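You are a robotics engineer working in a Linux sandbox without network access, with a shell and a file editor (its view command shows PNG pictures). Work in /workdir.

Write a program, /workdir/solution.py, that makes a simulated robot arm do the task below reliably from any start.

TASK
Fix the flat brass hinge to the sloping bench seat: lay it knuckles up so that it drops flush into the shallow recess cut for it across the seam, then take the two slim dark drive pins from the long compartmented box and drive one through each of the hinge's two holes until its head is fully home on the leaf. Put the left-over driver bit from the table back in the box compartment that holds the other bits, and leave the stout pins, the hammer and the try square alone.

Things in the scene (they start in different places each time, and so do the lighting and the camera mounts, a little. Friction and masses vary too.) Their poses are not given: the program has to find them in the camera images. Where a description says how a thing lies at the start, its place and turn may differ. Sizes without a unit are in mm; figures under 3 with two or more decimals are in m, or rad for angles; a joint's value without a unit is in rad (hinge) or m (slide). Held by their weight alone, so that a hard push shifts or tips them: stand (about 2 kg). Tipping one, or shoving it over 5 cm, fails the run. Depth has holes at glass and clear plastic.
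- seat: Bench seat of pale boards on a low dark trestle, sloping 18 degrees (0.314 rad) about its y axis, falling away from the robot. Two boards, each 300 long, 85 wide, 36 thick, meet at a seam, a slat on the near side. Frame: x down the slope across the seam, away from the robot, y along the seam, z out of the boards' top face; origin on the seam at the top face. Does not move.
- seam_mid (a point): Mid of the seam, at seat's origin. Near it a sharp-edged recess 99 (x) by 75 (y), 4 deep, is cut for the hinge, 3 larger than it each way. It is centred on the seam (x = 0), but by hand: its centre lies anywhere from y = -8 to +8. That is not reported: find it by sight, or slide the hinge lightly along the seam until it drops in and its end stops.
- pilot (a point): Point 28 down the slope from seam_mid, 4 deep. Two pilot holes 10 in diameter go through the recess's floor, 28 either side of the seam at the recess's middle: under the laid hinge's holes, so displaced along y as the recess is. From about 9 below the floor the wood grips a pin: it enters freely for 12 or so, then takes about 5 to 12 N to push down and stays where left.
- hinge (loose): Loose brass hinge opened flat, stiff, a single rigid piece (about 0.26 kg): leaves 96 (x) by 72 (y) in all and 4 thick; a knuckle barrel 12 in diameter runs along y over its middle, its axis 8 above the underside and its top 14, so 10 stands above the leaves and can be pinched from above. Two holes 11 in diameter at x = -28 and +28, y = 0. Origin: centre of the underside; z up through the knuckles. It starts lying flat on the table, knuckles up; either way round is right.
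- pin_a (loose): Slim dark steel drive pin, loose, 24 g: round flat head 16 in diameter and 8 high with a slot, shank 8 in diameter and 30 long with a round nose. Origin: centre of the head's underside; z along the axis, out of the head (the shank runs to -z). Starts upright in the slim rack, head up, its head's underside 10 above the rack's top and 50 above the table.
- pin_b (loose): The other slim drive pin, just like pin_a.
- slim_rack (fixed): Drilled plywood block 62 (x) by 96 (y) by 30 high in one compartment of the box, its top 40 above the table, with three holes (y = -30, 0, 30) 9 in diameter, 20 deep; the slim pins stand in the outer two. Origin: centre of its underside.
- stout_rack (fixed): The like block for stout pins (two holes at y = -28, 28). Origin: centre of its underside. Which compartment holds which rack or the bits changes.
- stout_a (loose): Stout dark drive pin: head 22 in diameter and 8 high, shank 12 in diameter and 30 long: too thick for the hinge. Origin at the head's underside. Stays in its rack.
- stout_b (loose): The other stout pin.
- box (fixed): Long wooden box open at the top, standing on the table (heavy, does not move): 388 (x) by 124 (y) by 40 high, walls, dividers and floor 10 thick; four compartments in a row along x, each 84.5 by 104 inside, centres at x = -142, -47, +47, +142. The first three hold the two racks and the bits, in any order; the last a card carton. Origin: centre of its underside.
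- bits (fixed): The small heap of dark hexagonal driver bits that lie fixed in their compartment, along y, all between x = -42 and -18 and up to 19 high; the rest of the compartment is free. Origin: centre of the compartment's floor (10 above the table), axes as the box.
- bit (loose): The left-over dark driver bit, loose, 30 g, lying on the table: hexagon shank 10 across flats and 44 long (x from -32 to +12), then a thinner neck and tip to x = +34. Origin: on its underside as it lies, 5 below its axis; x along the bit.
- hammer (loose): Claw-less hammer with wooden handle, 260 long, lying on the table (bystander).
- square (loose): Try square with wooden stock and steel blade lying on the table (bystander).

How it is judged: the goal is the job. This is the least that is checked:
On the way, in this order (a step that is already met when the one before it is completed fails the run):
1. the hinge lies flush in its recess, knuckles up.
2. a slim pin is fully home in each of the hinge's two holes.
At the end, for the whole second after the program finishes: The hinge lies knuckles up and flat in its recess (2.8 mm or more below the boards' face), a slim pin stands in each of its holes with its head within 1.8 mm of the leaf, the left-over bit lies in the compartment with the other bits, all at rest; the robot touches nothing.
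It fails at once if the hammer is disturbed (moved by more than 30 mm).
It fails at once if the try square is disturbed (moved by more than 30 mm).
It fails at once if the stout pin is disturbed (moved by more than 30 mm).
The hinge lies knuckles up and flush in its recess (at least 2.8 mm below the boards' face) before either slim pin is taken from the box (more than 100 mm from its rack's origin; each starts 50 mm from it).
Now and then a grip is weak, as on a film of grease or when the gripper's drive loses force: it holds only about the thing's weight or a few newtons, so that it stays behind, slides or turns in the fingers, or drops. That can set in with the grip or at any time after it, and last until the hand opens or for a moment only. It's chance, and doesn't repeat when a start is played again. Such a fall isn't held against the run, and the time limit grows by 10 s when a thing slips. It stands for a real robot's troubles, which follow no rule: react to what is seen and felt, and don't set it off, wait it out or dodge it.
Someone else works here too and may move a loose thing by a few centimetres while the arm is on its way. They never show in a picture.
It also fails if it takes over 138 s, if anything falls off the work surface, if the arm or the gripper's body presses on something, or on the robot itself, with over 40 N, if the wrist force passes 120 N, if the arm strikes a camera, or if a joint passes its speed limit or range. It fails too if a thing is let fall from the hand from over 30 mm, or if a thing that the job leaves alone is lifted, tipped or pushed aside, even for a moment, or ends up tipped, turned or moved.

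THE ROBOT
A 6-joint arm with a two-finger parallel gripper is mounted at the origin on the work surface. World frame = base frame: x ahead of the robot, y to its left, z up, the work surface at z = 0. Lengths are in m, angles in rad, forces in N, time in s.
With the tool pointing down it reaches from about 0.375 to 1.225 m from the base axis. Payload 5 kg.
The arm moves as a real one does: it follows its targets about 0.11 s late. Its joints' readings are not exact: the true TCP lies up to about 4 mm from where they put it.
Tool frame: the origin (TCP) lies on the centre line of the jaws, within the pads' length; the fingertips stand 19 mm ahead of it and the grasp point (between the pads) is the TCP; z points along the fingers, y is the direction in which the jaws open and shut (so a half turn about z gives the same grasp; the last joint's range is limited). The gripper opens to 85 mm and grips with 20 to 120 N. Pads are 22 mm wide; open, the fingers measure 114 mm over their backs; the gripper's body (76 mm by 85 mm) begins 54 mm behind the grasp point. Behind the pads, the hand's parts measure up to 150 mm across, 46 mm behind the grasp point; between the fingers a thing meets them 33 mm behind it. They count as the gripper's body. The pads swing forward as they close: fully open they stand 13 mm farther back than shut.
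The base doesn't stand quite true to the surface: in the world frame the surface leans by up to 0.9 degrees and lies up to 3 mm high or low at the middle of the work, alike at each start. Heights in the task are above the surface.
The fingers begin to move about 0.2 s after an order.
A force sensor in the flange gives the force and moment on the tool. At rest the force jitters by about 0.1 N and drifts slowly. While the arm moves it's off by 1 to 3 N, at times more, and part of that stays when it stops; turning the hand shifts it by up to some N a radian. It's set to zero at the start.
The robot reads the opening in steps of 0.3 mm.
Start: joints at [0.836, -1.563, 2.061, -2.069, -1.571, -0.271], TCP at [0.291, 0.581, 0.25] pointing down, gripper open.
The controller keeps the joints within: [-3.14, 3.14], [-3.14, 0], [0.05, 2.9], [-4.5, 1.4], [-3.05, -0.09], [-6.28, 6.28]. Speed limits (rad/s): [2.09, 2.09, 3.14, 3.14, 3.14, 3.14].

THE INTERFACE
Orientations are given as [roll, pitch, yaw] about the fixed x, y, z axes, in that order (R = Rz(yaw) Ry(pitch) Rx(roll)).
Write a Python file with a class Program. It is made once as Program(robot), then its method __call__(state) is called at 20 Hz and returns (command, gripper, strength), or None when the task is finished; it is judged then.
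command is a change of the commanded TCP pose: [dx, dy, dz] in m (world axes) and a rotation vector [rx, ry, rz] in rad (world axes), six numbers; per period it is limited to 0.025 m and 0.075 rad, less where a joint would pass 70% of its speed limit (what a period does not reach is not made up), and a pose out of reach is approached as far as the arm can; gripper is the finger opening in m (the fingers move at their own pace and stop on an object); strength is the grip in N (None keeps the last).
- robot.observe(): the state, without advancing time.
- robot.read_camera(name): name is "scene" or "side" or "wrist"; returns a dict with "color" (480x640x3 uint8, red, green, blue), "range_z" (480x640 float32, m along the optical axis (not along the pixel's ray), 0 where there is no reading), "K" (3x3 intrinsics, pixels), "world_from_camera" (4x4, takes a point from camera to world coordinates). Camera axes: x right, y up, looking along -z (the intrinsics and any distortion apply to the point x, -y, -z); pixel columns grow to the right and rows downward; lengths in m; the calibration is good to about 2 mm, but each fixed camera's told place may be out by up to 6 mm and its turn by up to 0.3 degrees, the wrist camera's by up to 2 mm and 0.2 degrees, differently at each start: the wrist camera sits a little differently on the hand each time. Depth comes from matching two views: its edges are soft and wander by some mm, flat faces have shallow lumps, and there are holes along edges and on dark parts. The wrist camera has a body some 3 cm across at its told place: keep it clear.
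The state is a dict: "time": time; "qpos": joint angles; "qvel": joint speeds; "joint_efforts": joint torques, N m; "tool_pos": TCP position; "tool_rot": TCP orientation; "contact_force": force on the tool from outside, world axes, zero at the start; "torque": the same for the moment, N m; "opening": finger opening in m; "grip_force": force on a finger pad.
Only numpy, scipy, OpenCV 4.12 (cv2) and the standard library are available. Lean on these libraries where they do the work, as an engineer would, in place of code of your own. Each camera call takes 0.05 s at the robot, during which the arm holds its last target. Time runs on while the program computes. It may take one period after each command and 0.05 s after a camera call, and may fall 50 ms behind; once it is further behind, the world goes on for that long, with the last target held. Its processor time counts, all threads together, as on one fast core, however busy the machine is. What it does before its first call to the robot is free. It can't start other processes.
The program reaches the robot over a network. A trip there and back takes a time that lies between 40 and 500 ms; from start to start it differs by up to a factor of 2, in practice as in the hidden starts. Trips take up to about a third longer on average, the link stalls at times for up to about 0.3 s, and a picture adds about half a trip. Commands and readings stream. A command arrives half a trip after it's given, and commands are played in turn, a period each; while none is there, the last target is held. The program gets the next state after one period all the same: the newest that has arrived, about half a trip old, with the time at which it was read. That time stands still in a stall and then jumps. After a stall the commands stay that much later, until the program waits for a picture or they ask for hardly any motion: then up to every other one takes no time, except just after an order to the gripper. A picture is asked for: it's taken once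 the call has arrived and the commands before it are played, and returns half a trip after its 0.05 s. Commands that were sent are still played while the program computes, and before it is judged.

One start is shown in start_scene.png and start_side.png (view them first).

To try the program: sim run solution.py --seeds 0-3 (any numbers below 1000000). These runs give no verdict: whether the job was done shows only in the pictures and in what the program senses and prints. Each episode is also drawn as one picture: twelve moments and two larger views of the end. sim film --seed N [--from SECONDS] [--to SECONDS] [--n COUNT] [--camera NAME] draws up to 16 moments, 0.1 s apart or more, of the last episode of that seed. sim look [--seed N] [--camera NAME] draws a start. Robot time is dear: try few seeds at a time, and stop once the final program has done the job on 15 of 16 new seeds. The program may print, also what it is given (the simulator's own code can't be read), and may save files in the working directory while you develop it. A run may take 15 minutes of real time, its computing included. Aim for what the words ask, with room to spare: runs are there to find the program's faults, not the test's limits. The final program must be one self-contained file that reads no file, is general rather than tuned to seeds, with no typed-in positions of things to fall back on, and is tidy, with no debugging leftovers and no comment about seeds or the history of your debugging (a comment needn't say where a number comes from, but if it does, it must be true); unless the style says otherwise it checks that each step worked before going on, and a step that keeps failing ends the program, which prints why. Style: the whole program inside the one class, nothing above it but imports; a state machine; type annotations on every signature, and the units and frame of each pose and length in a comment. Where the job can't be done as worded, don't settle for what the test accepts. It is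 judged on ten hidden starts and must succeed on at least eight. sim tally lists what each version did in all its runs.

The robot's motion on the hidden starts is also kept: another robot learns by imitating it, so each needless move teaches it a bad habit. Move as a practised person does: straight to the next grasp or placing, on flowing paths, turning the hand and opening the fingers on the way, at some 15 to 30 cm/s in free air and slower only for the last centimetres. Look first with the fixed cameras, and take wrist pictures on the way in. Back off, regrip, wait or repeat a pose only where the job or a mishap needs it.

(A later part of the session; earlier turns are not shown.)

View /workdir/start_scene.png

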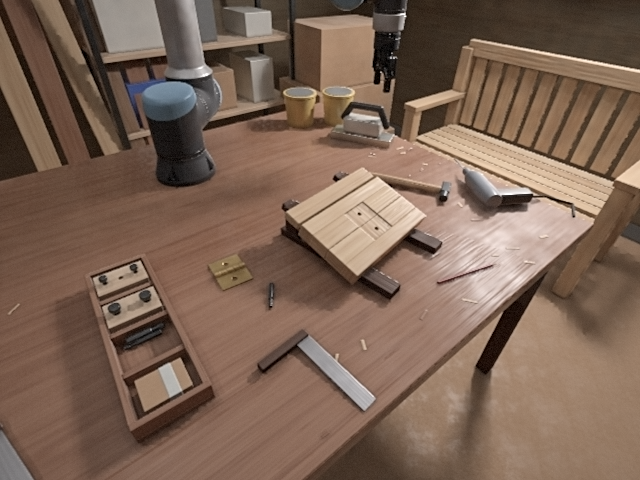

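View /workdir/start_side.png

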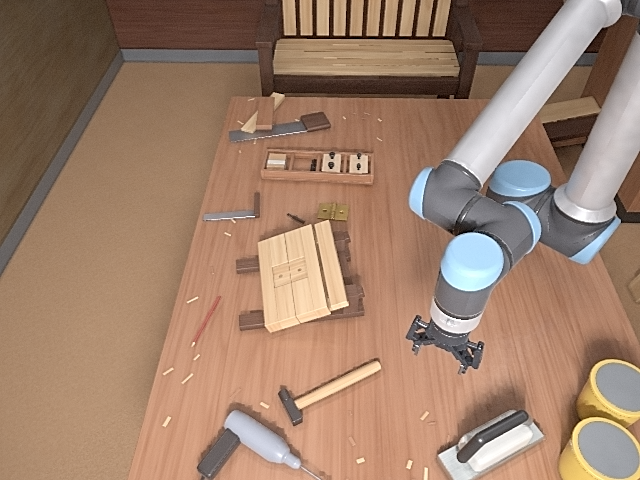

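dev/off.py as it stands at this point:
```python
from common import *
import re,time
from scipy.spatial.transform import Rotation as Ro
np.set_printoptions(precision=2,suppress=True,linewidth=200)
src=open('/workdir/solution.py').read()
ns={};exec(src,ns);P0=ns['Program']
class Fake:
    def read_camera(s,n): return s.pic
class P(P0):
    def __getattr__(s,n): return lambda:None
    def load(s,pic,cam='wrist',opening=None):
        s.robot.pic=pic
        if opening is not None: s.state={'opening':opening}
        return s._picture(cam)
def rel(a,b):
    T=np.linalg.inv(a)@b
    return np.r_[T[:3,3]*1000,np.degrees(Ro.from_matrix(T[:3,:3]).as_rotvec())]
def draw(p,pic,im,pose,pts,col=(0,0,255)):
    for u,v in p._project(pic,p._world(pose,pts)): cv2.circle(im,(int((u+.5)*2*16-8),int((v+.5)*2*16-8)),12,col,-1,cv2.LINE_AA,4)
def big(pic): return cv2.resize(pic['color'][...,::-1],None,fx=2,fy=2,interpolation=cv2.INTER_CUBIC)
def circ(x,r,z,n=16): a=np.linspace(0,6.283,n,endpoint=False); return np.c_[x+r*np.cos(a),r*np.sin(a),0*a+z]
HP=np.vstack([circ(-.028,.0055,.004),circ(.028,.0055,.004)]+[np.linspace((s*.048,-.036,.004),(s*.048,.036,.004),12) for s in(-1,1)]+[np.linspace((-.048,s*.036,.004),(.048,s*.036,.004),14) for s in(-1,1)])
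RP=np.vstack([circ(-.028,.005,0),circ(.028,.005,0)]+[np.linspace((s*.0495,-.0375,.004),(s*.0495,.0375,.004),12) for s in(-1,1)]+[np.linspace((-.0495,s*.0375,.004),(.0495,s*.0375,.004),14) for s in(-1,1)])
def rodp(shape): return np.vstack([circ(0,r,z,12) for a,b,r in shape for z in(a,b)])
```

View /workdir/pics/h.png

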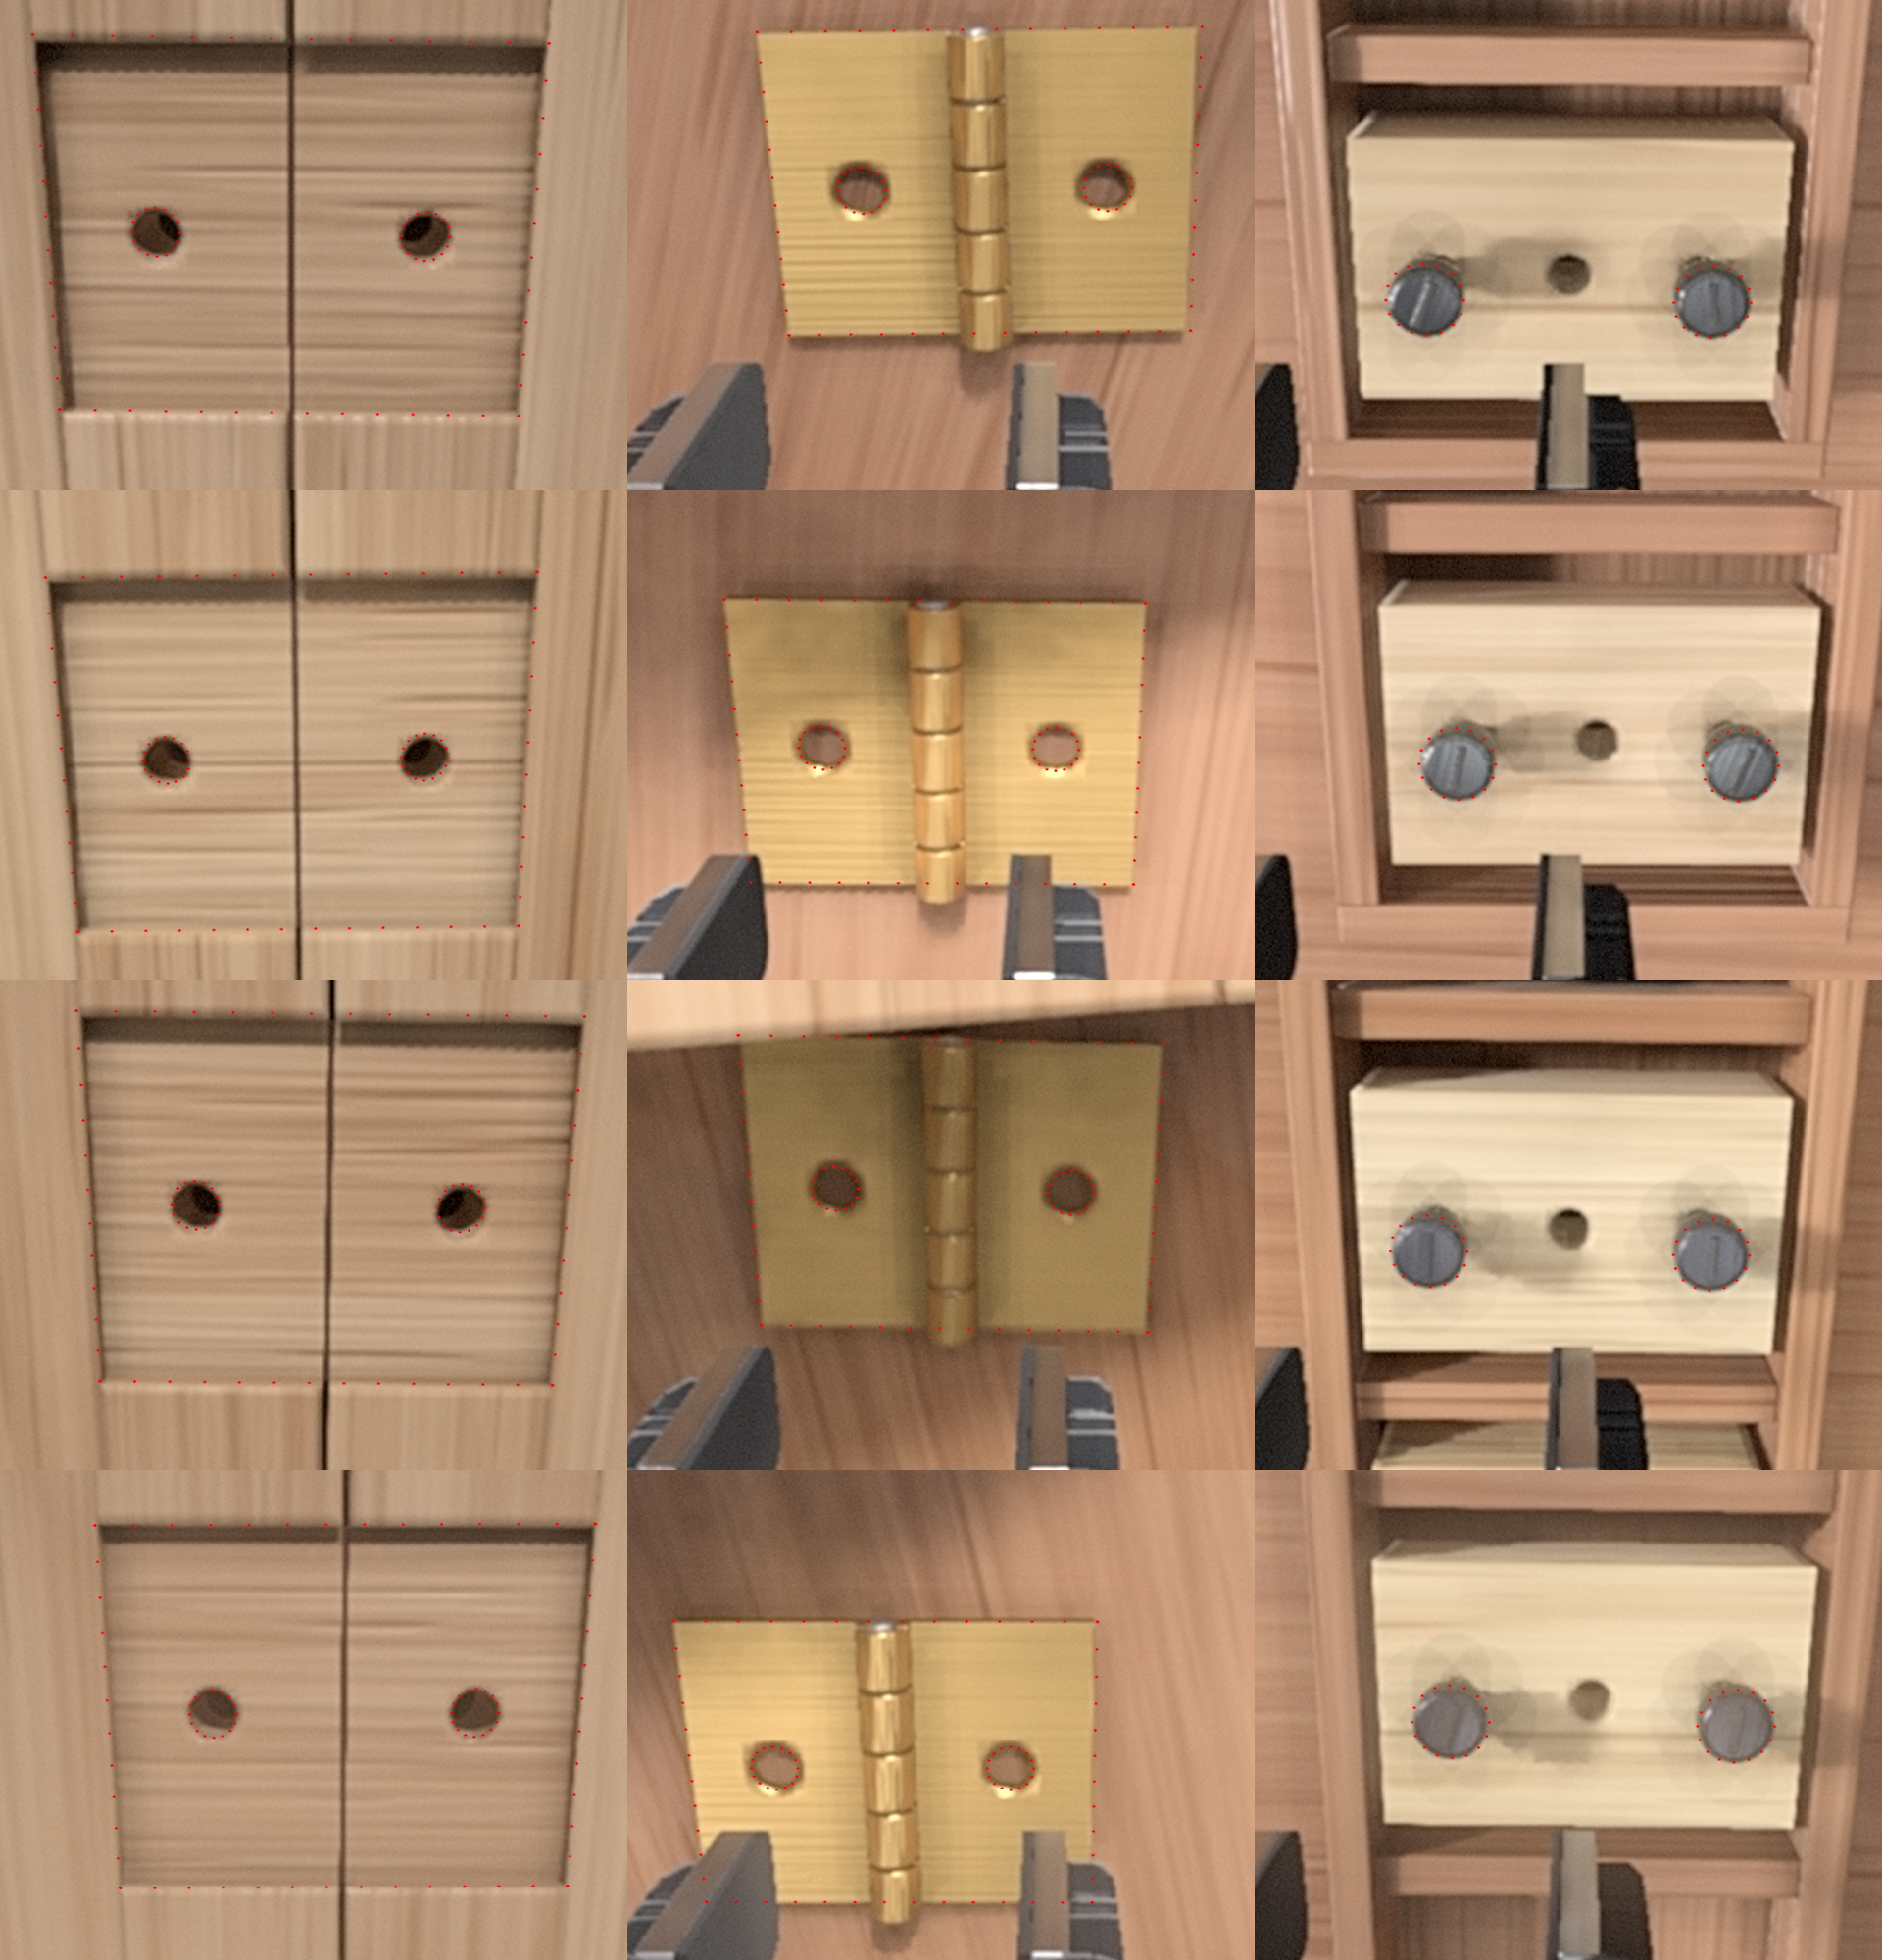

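```bash
cd /workdir/dev; cat > t6.py <<'E'
from off import *
pics=[c['scene'] for c in caps()]+[pickle.load(open(f,'rb'))[0]['scene'] for f in sorted(glob.glob('../data/look_*'))]
for sp in pics:
    p=P(Fake());pic=p.load(sp,'scene');p._see_layout(pic);self=p
    points, hsv = pic["points"].reshape(-1, 3), pic["hsv"].reshape(-1, 3)
    reach = np.hypot(points[:, 0], points[:, 1])
    inside = (points[:, 0] > 0) & (reach > 0.25) & (reach < 1.2) & (np.abs(points[:, 2] - 0.08) < 0.11)
    points, hsv = points[inside], hsv[inside]
    height = self._local(self.table, points)[:, 2]
    red=hsv[:,1]*hsv[:,2];tr=np.median(red[abs(height)<.002])
    m=(height>.003)&(height<.018)&(red<.7*tr)
    q=points[m];print('--')
    for part in p._clusters(q,.004,25):
        pose,l,w=p._rectangle(q[part]);L=p._local(pose,points);ring=(abs(L[:,0])<l/2+.02)&(abs(L[:,1])<.025)&((abs(L[:,0])>l/2+.006)|(abs(L[:,1])>.012))
        if .04<l<.09 and w<.03: print(pose[:2,3],part.sum(),'l %.0f w %.0f red %.2f h %.1f bare %.2f'%(l*1e3,w*1e3,np.median(red[m][part])/tr,np.percentile(height[m][part],80)*1e3,np.mean(abs(L[ring,2])<.004)))
E
python3 t6.py
```

```text
--
[0.6  0.52] 55 l 58 w 26 red 0.55 h 15.5 bare 0.66
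[ 0.64 -0.24] 81 l 64 w 7 red 0.63 h 14.8 bare 0.08
[ 0.64 -0.12] 144 l 62 w 16 red 0.52 h 9.2 bare 0.99
[ 0.71 -0.31] 58 l 59 w 8 red 0.68 h 7.4 bare 0.60
--
[0.09 0.59] 34 l 41 w 8 red 0.65 h 14.9 bare 0.22
[0.14 0.61] 58 l 63 w 13 red 0.65 h 14.6 bare 0.22
[ 0.66 -0.06] 133 l 70 w 14 red 0.41 h 9.7 bare 1.00
[0.65 0.47] 85 l 82 w 27 red 0.49 h 15.9 bare 0.75
[0.66 0.64] 25 l 60 w 10 red 0.56 h 15.9 bare 0.38
[ 0.7  -0.23] 164 l 66 w 10 red 0.62 h 12.9 bare 0.10
[ 0.71 -0.32] 176 l 46 w 12 red 0.61 h 11.5 bare 0.14
[0.78 0.71] 48 l 65 w 12 red 0.43 h 16.0 bare 0.57
--
[ 0.62 -0.13] 166 l 67 w 16 red 0.41 h 10.3 bare 1.00
[ 0.64 -0.54] 374 l 75 w 17 red 0.03 h 11.6 bare 1.00
[0.64 0.65] 36 l 41 w 18 red 0.55 h 10.2 bare 0.40
[0.67 0.35] 147 l 89 w 16 red 0.46 h 15.1 bare 0.42
[0.66 0.2 ] 25 l 49 w 18 red 0.62 h 16.7 bare 0.25
[0.66 0.49] 69 l 82 w 20 red 0.47 h 15.7 bare 0.74
[ 0.68 -0.36] 296 l 70 w 13 red 0.59 h 12.8 bare 0.13
[ 0.68 -0.27] 233 l 67 w 13 red 0.54 h 12.4 bare 0.06
[ 0.74 -0.34] 130 l 78 w 6 red 0.69 h 8.9 bare 0.60
--
[0.47 0.1 ] 44 l 60 w 4 red 0.50 h 14.9 bare 0.50
[ 0.65 -0.11] 139 l 68 w 14 red 0.39 h 8.6 bare 1.00
[ 0.73 -0.32] 297 l 72 w 12 red 0.51 h 12.7 bare 0.17
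[ 0.73 -0.23] 191 l 71 w 11 red 0.51 h 13.0 bare 0.11
[0.75 0.28] 159 l 90 w 29 red 0.54 h 15.9 bare 0.43
--
[ 0.61 -0.08] 140 l 71 w 16 red 0.46 h 8.4 bare 1.00
[ 0.7  -0.26] 196 l 65 w 12 red 0.62 h 13.6 bare 0.09
[0.72 0.62] 60 l 58 w 29 red 0.53 h 15.7 bare 0.48
[ 0.71 -0.35] 155 l 42 w 12 red 0.62 h 12.1 bare 0.14
[0.72 0.12] 27 l 55 w 16 red 0.61 h 15.7 bare 0.17
[ 0.76 -0.34] 101 l 70 w 23 red 0.67 h 9.2 bare 0.66
--
[ 0.64 -0.29] 168 l 67 w 11 red 0.52 h 13.1 bare 0.15
[0.65 0.65] 33 l 77 w 11 red 0.45 h 15.7 bare 0.41
[ 0.64 -0.41] 27 l 55 w 3 red 0.67 h 12.1 bare 0.49
[ 0.65 -0.39] 268 l 69 w 13 red 0.55 h 12.6 bare 0.17
[ 0.68 -0.18] 165 l 70 w 16 red 0.32 h 9.7 bare 1.00
--
[ 0.6  -0.04] 120 l 71 w 16 red 0.46 h 9.0 bare 1.00
[ 0.68 -0.28] 194 l 64 w 10 red 0.63 h 12.1 bare 0.13
[ 0.7  -0.37] 190 l 46 w 12 red 0.61 h 12.0 bare 0.15
[0.71 0.09] 32 l 53 w 18 red 0.61 h 13.2 bare 0.23
[0.74 0.63] 54 l 57 w 28 red 0.53 h 14.4 bare 0.55
[0.77 0.7 ] 58 l 84 w 12 red 0.56 h 14.8 bare 0.55
--
[ 0.66 -0.38] 232 l 66 w 12 red 0.61 h 13.5 bare 0.08
[0.64 0.48] 86 l 87 w 20 red 0.54 h 16.3 bare 0.69
[ 0.66 -0.29] 160 l 66 w 12 red 0.68 h 11.9 bare 0.18
[ 0.68 -0.06] 151 l 71 w 15 red 0.46 h 9.2 bare 1.00
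[0.78 0.72] 34 l 47 w 10 red 0.52 h 15.3 bare 0.54
--
[ 0.62 -0.15] 111 l 62 w 12 red 0.47 h 9.6 bare 1.00
[ 0.68 -0.4 ] 100 l 40 w 9 red 0.65 h 10.7 bare 0.10
[ 0.73 -0.37] 128 l 89 w 8 red 0.66 h 8.1 bare 0.61
[0.79 0.72] 31 l 50 w 12 red 0.58 h 15.6 bare 0.56
--
[0.39 0.09] 29 l 49 w 5 red 0.67 h 11.9 bare 0.43
[0.65 0.49] 58 l 54 w 25 red 0.59 h 15.5 bare 0.71
[ 0.69 -0.1 ] 138 l 67 w 10 red 0.44 h 10.4 bare 1.00
[ 0.7  -0.28] 182 l 66 w 12 red 0.65 h 12.6 bare 0.10
--
[ 0.57 -0.12] 113 l 71 w 16 red 0.39 h 9.1 bare 1.00
[ 0.61 -0.34] 177 l 65 w 12 red 0.65 h 11.9 bare 0.16
[ 0.61 -0.25] 126 l 65 w 10 red 0.59 h 13.7 bare 0.10
[0.6  0.05] 27 l 44 w 13 red 0.59 h 14.8 bare 0.16
[0.67 0.63] 34 l 65 w 17 red 0.51 h 12.4 bare 0.34
[0.76 0.69] 67 l 87 w 13 red 0.52 h 15.9 bare 0.58
--
[0.57 0.52] 46 l 48 w 25 red 0.55 h 15.8 bare 0.60
[ 0.63 -0.55] 399 l 77 w 18 red 0.03 h 12.4 bare 1.00
[ 0.65 -0.39] 314 l 71 w 13 red 0.56 h 13.2 bare 0.09
[ 0.65 -0.3 ] 236 l 71 w 12 red 0.53 h 12.3 bare 0.16
[ 0.65 -0.05] 133 l 70 w 13 red 0.40 h 9.3 bare 1.00
[ 0.69 -0.41] 28 l 42 w 4 red 0.67 h 13.2 bare 0.64
```

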